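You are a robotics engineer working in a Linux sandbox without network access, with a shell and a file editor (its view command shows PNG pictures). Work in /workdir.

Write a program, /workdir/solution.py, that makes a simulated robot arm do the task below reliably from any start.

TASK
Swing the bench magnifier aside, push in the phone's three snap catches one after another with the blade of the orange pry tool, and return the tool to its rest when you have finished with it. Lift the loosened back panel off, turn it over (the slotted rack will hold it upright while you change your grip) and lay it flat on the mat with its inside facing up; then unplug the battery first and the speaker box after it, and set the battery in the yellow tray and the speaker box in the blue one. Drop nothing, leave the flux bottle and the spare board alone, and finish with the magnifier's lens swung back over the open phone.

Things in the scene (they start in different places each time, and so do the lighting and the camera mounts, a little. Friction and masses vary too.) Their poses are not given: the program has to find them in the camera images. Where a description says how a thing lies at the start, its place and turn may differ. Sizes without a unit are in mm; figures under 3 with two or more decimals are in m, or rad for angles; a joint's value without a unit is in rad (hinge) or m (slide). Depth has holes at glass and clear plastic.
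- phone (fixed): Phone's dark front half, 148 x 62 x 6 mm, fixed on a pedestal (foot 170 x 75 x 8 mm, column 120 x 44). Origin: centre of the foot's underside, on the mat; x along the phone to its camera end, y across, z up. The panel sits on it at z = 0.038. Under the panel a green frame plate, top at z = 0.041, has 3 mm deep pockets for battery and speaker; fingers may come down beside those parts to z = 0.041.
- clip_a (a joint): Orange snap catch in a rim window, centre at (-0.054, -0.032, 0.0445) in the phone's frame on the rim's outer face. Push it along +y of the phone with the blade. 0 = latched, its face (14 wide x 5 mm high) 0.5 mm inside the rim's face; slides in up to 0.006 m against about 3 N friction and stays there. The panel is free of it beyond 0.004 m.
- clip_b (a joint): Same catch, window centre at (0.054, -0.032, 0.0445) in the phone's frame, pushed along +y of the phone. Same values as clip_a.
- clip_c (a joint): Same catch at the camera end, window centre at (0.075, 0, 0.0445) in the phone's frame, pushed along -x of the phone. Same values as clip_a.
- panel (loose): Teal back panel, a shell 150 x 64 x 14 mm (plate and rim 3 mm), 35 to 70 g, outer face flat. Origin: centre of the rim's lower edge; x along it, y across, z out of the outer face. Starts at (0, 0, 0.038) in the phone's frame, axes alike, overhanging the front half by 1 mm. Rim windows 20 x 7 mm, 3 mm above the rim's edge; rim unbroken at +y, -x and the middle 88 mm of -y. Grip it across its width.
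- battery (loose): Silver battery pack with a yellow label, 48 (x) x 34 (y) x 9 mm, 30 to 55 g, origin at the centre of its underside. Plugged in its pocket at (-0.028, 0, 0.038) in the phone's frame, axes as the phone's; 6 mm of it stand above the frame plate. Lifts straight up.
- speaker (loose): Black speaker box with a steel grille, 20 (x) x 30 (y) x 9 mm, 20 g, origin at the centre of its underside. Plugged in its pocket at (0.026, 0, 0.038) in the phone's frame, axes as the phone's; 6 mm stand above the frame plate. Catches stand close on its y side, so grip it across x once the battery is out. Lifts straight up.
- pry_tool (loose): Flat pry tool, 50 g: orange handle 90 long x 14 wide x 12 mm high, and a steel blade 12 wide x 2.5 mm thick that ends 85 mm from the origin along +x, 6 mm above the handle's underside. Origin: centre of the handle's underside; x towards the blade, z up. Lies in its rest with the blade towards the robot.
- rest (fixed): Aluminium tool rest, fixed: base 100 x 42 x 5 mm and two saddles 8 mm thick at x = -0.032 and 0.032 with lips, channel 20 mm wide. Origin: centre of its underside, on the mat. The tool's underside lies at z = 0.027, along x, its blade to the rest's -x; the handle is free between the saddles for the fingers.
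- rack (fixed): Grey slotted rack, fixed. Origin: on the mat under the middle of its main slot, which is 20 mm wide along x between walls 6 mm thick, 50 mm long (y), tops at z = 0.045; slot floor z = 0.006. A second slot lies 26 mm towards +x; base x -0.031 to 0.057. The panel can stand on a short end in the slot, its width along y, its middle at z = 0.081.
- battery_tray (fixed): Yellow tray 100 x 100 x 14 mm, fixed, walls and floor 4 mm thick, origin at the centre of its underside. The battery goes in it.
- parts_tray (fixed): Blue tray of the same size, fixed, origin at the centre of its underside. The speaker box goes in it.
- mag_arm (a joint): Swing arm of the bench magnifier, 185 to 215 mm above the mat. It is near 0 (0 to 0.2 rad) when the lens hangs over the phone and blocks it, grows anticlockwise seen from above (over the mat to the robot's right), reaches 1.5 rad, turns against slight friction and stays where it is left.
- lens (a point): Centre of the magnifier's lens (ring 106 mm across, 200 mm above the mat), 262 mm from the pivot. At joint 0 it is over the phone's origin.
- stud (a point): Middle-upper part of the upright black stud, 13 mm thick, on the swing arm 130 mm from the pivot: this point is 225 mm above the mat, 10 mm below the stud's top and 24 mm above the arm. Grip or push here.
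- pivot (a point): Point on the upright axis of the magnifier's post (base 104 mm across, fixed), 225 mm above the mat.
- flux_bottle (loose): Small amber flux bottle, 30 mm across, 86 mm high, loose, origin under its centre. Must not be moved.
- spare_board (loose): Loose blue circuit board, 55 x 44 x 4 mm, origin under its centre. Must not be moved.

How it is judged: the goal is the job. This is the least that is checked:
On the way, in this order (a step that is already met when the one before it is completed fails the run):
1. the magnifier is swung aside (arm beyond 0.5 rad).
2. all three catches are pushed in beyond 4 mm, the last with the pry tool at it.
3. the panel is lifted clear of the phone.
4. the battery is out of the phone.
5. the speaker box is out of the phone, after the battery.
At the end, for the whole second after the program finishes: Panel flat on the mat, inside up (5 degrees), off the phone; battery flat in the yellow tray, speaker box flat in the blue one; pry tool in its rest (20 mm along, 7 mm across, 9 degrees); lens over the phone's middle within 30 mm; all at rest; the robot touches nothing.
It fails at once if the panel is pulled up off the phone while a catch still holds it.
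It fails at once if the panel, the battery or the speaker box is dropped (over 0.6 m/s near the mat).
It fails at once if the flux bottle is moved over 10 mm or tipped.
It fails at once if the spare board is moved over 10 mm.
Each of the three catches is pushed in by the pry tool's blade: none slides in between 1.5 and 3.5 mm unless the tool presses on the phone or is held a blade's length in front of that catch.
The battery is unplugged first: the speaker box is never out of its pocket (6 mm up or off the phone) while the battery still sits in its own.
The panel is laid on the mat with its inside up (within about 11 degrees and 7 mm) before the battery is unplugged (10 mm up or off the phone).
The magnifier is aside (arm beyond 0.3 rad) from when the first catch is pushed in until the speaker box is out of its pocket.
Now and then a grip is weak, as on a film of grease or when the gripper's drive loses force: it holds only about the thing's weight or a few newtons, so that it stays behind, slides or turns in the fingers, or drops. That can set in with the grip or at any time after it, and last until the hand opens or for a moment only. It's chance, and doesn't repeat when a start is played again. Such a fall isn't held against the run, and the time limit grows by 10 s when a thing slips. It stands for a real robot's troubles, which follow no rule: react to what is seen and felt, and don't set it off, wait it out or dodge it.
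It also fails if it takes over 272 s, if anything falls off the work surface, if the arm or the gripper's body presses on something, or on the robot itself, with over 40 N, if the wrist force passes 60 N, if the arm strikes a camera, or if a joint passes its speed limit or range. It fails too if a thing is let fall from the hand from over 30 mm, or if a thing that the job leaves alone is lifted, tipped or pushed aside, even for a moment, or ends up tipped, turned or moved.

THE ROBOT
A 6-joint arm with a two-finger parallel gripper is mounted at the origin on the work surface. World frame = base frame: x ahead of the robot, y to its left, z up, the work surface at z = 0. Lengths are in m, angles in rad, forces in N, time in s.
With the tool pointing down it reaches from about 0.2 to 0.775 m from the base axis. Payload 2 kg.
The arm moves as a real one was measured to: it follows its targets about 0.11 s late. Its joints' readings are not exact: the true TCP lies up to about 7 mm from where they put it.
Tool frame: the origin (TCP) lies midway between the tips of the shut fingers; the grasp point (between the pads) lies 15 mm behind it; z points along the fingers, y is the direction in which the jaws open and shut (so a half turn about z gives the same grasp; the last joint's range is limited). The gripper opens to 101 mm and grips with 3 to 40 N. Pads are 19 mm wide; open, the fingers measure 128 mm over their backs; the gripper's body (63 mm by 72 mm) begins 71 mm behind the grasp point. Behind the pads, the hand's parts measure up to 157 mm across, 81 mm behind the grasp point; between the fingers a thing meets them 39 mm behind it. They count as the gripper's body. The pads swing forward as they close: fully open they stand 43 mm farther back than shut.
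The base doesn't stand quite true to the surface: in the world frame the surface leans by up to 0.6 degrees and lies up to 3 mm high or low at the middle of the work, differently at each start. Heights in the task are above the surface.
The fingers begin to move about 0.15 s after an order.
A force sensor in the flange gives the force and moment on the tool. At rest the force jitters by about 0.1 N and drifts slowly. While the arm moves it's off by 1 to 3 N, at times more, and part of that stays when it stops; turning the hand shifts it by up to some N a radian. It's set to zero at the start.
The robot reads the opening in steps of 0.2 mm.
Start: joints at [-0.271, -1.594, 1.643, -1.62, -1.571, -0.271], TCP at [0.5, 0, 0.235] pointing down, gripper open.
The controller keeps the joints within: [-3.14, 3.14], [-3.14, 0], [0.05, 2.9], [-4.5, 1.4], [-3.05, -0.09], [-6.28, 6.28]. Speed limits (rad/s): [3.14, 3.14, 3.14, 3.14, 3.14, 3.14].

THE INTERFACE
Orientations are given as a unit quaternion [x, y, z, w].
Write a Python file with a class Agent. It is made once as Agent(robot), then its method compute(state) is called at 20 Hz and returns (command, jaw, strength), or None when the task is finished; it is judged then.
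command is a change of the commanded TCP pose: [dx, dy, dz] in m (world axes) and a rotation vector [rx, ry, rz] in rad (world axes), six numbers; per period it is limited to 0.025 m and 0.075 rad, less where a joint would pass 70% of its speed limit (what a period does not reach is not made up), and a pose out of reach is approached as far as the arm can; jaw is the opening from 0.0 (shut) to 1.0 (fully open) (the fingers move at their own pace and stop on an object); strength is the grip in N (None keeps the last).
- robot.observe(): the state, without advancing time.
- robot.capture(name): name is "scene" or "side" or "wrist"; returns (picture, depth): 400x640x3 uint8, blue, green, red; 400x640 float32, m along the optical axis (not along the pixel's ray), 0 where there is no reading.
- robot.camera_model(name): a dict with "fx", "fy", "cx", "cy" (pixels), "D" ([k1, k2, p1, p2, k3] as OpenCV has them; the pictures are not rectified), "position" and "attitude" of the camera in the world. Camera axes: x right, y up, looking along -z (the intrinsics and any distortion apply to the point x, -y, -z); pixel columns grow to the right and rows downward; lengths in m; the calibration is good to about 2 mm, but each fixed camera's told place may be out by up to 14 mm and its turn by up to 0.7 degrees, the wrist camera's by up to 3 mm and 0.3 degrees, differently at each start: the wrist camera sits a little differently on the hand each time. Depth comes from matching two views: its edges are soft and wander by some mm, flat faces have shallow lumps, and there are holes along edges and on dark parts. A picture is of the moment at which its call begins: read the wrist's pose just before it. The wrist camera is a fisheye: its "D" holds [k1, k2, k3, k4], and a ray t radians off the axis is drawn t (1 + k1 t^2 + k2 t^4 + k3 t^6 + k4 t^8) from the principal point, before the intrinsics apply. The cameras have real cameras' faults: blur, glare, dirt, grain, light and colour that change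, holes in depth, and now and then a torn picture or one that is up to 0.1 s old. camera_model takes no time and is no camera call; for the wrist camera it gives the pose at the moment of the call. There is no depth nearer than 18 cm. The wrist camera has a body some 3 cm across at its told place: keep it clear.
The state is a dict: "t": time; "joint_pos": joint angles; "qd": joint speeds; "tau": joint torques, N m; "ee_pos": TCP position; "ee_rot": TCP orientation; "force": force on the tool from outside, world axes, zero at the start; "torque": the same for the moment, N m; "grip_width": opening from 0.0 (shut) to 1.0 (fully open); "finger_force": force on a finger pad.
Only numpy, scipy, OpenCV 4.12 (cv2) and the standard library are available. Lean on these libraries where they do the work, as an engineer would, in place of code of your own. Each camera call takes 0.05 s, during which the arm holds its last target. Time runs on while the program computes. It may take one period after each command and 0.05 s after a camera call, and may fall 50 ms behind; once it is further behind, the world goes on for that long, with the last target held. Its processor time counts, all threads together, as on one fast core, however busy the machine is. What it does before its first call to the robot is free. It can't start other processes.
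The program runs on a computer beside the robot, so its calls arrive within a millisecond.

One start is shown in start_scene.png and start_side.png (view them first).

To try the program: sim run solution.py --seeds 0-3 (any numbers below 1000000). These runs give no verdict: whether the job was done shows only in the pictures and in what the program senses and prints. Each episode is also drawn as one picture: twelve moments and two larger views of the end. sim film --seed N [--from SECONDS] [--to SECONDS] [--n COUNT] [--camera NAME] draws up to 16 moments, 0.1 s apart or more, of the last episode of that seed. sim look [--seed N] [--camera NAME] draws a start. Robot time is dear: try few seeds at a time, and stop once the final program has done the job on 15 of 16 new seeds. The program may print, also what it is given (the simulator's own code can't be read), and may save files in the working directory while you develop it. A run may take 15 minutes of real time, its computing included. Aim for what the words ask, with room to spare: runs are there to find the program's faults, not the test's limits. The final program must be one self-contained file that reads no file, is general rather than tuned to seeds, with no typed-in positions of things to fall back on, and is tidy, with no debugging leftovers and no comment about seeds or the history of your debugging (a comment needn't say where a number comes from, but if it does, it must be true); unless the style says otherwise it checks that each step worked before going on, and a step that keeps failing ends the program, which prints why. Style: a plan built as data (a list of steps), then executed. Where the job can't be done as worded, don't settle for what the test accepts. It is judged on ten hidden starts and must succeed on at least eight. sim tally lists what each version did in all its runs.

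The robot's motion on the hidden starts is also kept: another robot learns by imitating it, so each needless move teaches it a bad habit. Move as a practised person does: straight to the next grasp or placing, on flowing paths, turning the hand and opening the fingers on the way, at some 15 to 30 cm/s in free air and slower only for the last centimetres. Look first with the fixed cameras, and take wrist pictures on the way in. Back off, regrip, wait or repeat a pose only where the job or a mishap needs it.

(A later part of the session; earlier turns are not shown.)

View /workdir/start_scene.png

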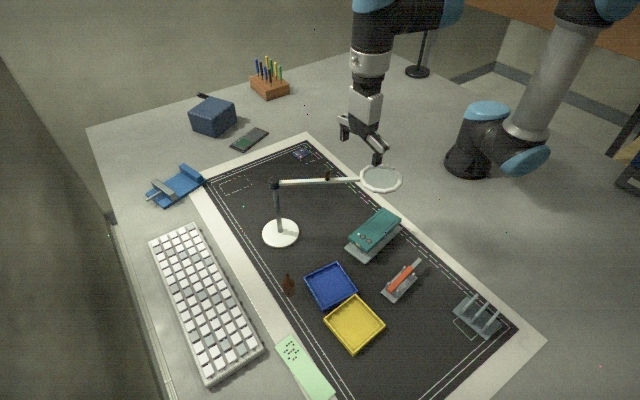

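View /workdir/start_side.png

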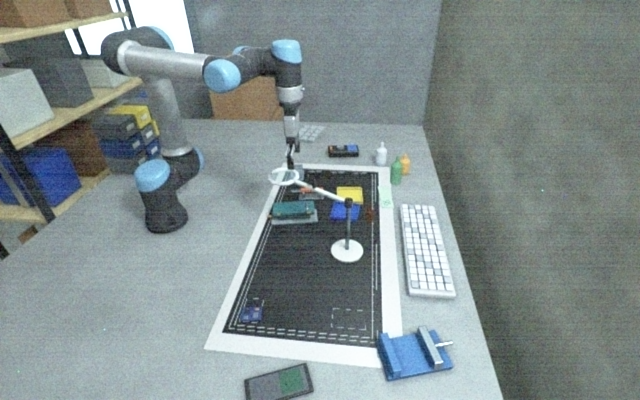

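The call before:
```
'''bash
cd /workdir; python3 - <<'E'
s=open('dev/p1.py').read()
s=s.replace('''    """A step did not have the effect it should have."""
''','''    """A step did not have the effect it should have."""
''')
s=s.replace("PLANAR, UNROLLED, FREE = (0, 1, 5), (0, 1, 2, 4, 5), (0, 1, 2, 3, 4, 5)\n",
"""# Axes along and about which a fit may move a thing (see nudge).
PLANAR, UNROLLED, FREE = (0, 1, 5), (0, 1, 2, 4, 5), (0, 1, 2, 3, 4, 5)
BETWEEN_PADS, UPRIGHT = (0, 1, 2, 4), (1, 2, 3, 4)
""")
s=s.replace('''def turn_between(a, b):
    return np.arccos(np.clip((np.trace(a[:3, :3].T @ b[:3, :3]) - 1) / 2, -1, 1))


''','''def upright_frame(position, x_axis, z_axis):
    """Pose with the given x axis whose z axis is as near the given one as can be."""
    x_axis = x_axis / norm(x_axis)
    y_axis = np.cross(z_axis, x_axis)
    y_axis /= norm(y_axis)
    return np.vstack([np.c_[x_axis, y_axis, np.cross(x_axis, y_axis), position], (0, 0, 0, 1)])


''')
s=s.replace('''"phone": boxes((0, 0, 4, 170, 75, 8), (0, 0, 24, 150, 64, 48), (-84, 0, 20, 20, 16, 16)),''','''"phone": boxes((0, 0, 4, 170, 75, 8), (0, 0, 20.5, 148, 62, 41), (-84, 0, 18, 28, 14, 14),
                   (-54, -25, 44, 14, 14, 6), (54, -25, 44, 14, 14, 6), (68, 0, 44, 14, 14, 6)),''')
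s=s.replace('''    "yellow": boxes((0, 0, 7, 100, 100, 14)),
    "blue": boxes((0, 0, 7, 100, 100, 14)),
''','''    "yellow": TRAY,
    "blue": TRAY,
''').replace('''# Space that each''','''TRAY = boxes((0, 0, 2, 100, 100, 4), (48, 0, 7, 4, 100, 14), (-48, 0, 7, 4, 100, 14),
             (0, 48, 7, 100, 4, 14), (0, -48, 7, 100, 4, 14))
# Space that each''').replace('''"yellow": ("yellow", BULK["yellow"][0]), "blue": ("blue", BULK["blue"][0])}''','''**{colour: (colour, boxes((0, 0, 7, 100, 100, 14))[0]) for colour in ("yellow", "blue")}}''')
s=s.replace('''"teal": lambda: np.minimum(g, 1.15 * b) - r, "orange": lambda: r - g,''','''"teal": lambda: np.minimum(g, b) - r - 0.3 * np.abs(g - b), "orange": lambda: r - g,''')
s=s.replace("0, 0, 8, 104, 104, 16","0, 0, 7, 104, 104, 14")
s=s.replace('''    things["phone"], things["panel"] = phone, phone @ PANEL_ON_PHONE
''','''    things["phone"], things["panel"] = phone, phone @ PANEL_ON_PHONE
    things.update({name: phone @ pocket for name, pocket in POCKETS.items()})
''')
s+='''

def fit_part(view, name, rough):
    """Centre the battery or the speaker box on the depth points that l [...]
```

```text
seed 2: ran (76.57 s, 0.77 s of it while the program computed)
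  peaks (forces smoothed over 0.04 s; joint_speed as a share of its limit): {'wrist_N': 39.27, 'joint_speed': 0.48}
  printed:
    0.0 s: survey the bench
    0.8 s: swing the magnifier aside
       travel (np.float64(0.0), 0.35) 0.002 [ 0.54 -0.22  0.26 -1.03  0.    0.  ]
    5.2 s: take the pry tool
       travel (np.float64(0.16), 0.35) 0.0 [0.56 0.25 0.07 2.97 0.   0.  ]
       see tool 1.0
       moved tool [-4.2  0.6  0.  -2.4  0.   0. ]
       mount -0.1
    10.1 s: push catch a
       choose reach catch a 9 0.063
       travel (np.float64(0.2), 0.12) 0.001 [ 0.4  -0.21  0.03  1.35  0.   -0.  ]
       see panel 1.0
       moved panel [ 5.1  0.4  0.  -0.5  0.   0. ]
       loose tool 1.0 1.0
       in hand [ 0.9  0.3 -0.1  0.   0.  -0. ]
       tip [-11.5   5.3   1.3] 0.9
       see panel 1.0
       moved panel [-0.3 -0.1  0.   0.1  0.   0. ]
       loose tool 0.99 1.0
       in hand [ 0.8  0.4 -0.   0.   0.   0. ]
       tip [ 7.5  0.  -0.1] 0.8
    15.5 s: push catch b
       choose reach catch b 9 0.045
       travel (np.float64(0.04), 0.35) 0.0 [ 0.51 -0.24  0.03  1.34 -0.01 -0.  ]
       see panel 0.94
       moved panel [-0.1  2.   0.   0.1  0.   0. ]
       loose tool 1.0 1.0
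       in hand [ 1.   0.4 -0.1  0.   0.2  0. ]
       tip [-13.    1.5   0.3] 1.1
       see panel 0.92
       moved panel [-0.5 -0.6  0.  -0.1  0.   0. ]
       loose tool 0.99 0.98
       in hand [ 0.7  0.4 -0.4  0.   0.3 -0. ]
       tip [ 7.5 -0.1 -0.7] 1.1
    18.6 s: push catch c
       choose reach catch c 9 0.11
       travel (np.float64(0.14), 0.12) 0.0 [ 0.65 -0.14  0.03  2.92  0.   -0.01]
       see panel 0.67
       moved panel [-0.5  1.9  0.   0.1  0.   0. ]
       loose tool 0.97 1.0
       in hand [ 0.3  0.  -0.   0.  -0.3  0. ]
       tip [-11.8   1.9   1.7] 0.5
       see panel 0.7
       moved panel [ 0.5 -0.3  0.  -0.1  0.   0. ]
       loose tool 0.97 0.99
       in hand [ 0.2 -0.  -0.2  0.   0.1 -0. ]
       tip [ 6.8 -0.4  0.1] 0.3
    23.0 s: return the pry tool
       travel (np.float64(0.16), 0.12) 0.001 [ 0.56  0.24  0.06  2.92 -0.   -0.  ]
       loose tool 0.93 0.96
       in hand [ 0.2  0.   0.4  0.  -0.9 -0. ]
       rack 0.94 894 [-0.  -2.1 -0.4 -1.7 -0.1  0. ]
       down True -0.1
       see tool 1.0
       moved tool [-0.4  0.1  0.  -0.   0.   0. ]
    27.4 s: lift the panel
       choose grip the panel 3 0.035
       travel (np.float64(0.0), 0.35) 0.009 [ 0.48 -0.1   0.07  2.91  0.52 -0.01]
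       see panel 0.69
       moved panel [10.7 -1.5  0.   0.2  0.   0. ]
    31.0 s: stand the panel in the rack
       choose stand the panel in the rack 0 0.035
       travel (np.float64(0.06), 0.35) 0.0 [ 0.56  0.04  0.13  4.29 -1.05 -0.  ]
       loose panel 0.84 1.0
       in hand [-9.7 -0.4 -0.1  0.  -0.2  0. ]
       rack 0.87 261 [ 2.2  0.  -0.2 -0.   0.2 -0.7]
       down True -0.6
    36.3 s: change the grip
       choose grip the panel from inside 0 0.084
       loose panel 0.16 0.99
       standing [-0.  -1.  -0.4 -0.   0.3  0.3]
    40.1 s: lay the panel inside up
       travel (np.float64(0.1), 0.35) 0.002 [ 0.47  0.09  0.04  4.45 -0.78  0.  ]
       loose panel 0.47 0.96
       in hand [-5.   0.5  1.7  0.   0.2 -0. ]
       down True 3.2
       loose panel 0.59 0.97
       moved panel [-0.5 -1.1 -0.1  1.6 -0.3  0.3]
    43.2 s: unplug the battery
       choose grip the battery 1 0.093
       travel (np.float64(0.0), 0.35) 0.004 [ 0.47 -0.1   0.08  2.92 -0.   -0.01]
       moved battery [-9.5 -0.5  0.   0.   0.   0. ]
       height -0.6
    46.8 s: could not unplug the battery: the hand met something unexpected
       choose look for the battery 0 0.108
       travel (np.float64(0.0), 0.35) 0.036 [ 0.53 -0.11  0.13  2.92  0.    0.  ]
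       see yellow 0.57
       moved yellow [-20.3  21.5   0.    0.3   0.    0. ]
       see blue 0.49
       moved blue [-3.6 19.   0.  -0.5  0.   0. ]
       found battery [ 0.46  -0.09   0.037 -0.378 -0.012  0.01 ]
    48.1 s: unplug the battery
       choose grip the battery 1 0.001
       travel (np.float64(0.0), 0.35) 0.019 [ 0.46 -0.09  0.08  4.33  0.01  0.01]
       moved battery [-1.3 -3.9 -0.   0.   0.  -0. ]
    52.8 s: set the battery in the yellow tray
       choose reach the yellow tray 5 0.105
       travel (np.float64(0.04), 0.35) 0.002 [ 0.57  0.38  0.04  4.46  0.01 -0.  ]
       see yellow 0.7
       moved yellow [ 14.6 -10.8   0.   -0.4   0.    0. ]
       down True -0.0
       moved battery [0.4 0.1 0.  0.  0.  0. ]
    57.1 s: unplug the speaker
       choose grip the speaker 1 0.115
       travel (np.float64(0.02), 0.12) 0.002 [ 0.52 -0.11  0.09  4.49  0.01 -0.  ]
       moved speaker [0.  1.4 0.  0.  0.  0. ]
    60.2 s: could not unplug the speaker: the hand met something unexpected
       choose look for the speaker 0 0.118
       travel (np.float64(0.0), 0.35) 0.043 [ 0.54 -0.04  0.13  4.49  0.    0.  ]
       see yellow 0.0
       see blue 0.22
       found speaker [ 0.51  -0.102  0.037  2.961 -0.022  0.002]
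    61.5 s: unplug the speaker
       choose grip the speaker 0 -0.002
       travel (np.float64(0.0), 0.35) 0.017 [ 0.51 -0.1   0.08  4.53 -0.   -0.02]
       moved speaker [-1.2  2.3  0.   0.   0.  -0. ]
    65.4 s: set the speaker in the blue tray
       choose reach the blue tray 17 0.061
       travel (np.float64(0.04), 0.35) 0.002 [ 0.72  0.1   0.05  4.44  0.01 -0.  ]
       see blue 0.83
       moved blue [ -1.4 -14.1   0.    0.9   0.    0. ]
       down True -0.1
       moved speaker [-0.5 -0.9  0.   0.   0.   0. ]
    68.8 s: swing the magnifier back
       travel (np.float64(0.22), 0.35) 0.002 [ 0.48 -0.36  0.25  3.36  0.   -0.  ]
    74.9 s: check the lens
       lens 17.5 0.02969209273892126
    the job is done
seed 7: ran (62.53 s, 0.63 s of it while the program computed)
  peaks (forces smoothed over 0.04 s; joint_speed as a share of its limit): {'wrist_N': 18.24, 'joint_speed': 0.48}
  printed:
    0.0 s: survey the bench
    0.8 s: swing the magnifier aside
       travel (np.float64(0.0), 0.35) 0.002 [ 0.55 -0.11  0.26 -0.99  0.    0.  ]
    5.1 s: take the pry tool
       travel (np.float64(0.18), 0.35) 0.002 [0.56 0.11 0.07 3.19 0.   0.  ]
       see tool 1.0
       moved tool [ 4.3  4.6  0.  -0.   0.   0. ]
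       mount 1.4
    9.8 s: push catch a
       choose reach catch a 9 0.062
       travel (np.float64(0.16), 0.12) 0.0 [ 0.42 -0.12  0.03  1.45  0.    0.  ]
       see panel 0.78
       moved panel [ 2.   1.2  0.  -1.8  0.   0. ]
       loose tool 1.0 0.99
       in hand [ 1.3 -0.2  0.4  0.  -0.8 -0. ]
       tip [-13.4   0.8   2.8] 2.0
       see panel 0.8
       moved panel [-0.2 -0.6  0.  -0.2  0.   0. ]
       loose tool 1.0 0.99
       in hand [-0.3  0.  -0.2  0.   0.5 -0. ]
       tip [ 6.8 -0.3 -0.8] 0.9
    14.6 s: push catch b
       choose reach catch b 9 0.047
       travel (np.float64(0.04), 0.35) 0.0 [ 0.52 -0.14  0.03  1.41  0.01 -0.  ]
       see panel 0.99
       moved panel [-0.3  1.2  0.   0.2  0.   0. ]
       loose tool 1.0 1.0
       in hand [-0.1 -0.  -0.2  0.   0.5 -0. ]
       tip [-13.3   0.9  -0.4] 0.9
       see panel 1.0
       moved panel [-0.3 -0.4  0.  -0.2  0.   0. ]
       loose tool 1.0 1.0
       in hand [-0.4 -0.  -0.4  0.   0.7  0. ]
       tip [ 6.8 -0.4 -1.5] 1.5
    17.6 s: push catch c
       choose reach catch c 0 0.009
       travel (np.float64(0.12), 0.12) 0.0 [ 0.63 -0.08  0.03  2.2   0.02 -0.  ]
       see panel 1.0
       moved panel [-1.   0.1  0.   0.   0.   0. ]
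       loose tool 1.0 1.0
       in hand [-0.6  0.1 -0.2  0.   0.6  0. ]
       tip [-17.2  -2.6  -0.2] 1.2
       see panel 1.0
       moved panel [ 0.1 -0.2  0.  -0.   0.   0. ]
       loose tool 1.0 0.99
       in hand [-0.4  0.1 -0.1  0.   0.2 -0. ]
       tip [ 3.5 -3.  -0.2] 0.6
    21.7 s: return the pry tool
       travel (np.float64(0.1), 0.12) 0.001 [0.55 0.11 0.06 3.18 0.02 0.  ]
       loose tool 0.99 0.99
       in hand [-1.   0.2 -0.2  0.   0.3 -0. ]
       rack 0.91 1260 [-0.8 -1.2 -0.  -0.9 -0.  -0.3]
       down True 0.4
       see tool 0.93
       moved tool [-1.8  0.4  0.  -0.3  0.   0. ]
    25.1 s: lift the panel
       choose grip the panel 3 0.033
       travel (np.float64(0.0), 0.35) 0.009 [0.48 0.   0.07 2.99 0.53 0.  ]
       see panel 0.89
       moved panel [-0.7 -1.9  0.   0.   0.   0. ]
    27.8 s: stand the panel in the rack
       choose stand the panel in the rack 0 0.063
       travel (np.float64(0.08), 0.35) 0.002 [ 0.51  0.28  0.13  4.58 -1.05  0.01]
       loose panel 0.96 0.99
       in hand [ 0.4 -0.6  0.4  0.  -0.   0. ]
       rack 0.87 193 [-1.2  0.   0.1 -0.   0.3 -0.4]
       down False -3.7
    33.5 s: change the grip
       choose grip the panel from inside 0 0.06
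       loose panel 0.34 0.99
       standing [ 0.   0.9  0.3 -0.   0.5  0.3]
    37.3 s: lay the panel inside up
       travel (np.float64(0.1), 0.35) 0.002 [ 0.62  0.31  0.04  4.45 -0.78  0.  ]
       loose panel 0.52 0.99
       in hand [-2.5 -0.2 -0.2  0.  -1.4 -0. ]
       down True 0.0
       loose panel 0.59 0.94
       moved panel [-0.5 -0.1 -0.4 -0.  -0.3 -0.4]
    40.9 s: unplug the battery
       choose grip the battery 1 0.055
       travel (np.float64(0.0), 0.35) 0.002 [ 0.46  0.    0.08  2.99  0.01 -0.01]
       moved battery [-0.1 -0.5  0.   0.   0.   0. ]
       height -0.8
    45.5 s: set the battery in the yellow tray
       choose reach the yellow tray 0 0.032
       travel (np.float64(0.04), 0.35) 0.0 [0.69 0.19 0.04 3.04 0.   0.  ]
       see yellow 0.71
       moved yellow [ 1.4 -2.2  0.  -0.9  0.   0. ]
       down True -0.1
       moved battery [ 0.2 -0.2  0.   0.   0.   0. ]
    48.9 s: unplug the speaker
       choose grip the speaker 1 0.085
       travel (np.float64(0.0), 0.35) 0.001 [ 0.51 -0.    0.08  4.56  0.01  0.01]
       moved speaker [ 1.1 -0.3  0.   0.   0.   0. ]
    52.3 s: set the speaker in the blue tray
       choose reach the blue tray 5 0.043
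       travel (np.float64(0.04), 0.35) 0.001 [ 0.68  0.07  0.05  4.45 -0.    0.  ]
       see blue 0.85
       moved blue [0.  2.7 0.  3.7 0.  0. ]
       down True -0.0
       moved speaker [-0.  -0.6  0.   0.   0.   0. ]
    55.2 s: swing the magnifier back
       travel (np.float64(0.2), 0.35) 0.0 [ 0.5  -0.26  0.25  3.43  0.   -0.  ]
    60.8 s: check the lens
       lens 15.4 0.06382837901723182
    the job is done
seed 2 drawn, picture: /workdir/pics/film_35_2.png
seed 7 drawn, picture: /workdir/pics/film_35_7.png
2 run

real	2m0.664s
user	0m0.126s
sys	0m0.061s
```

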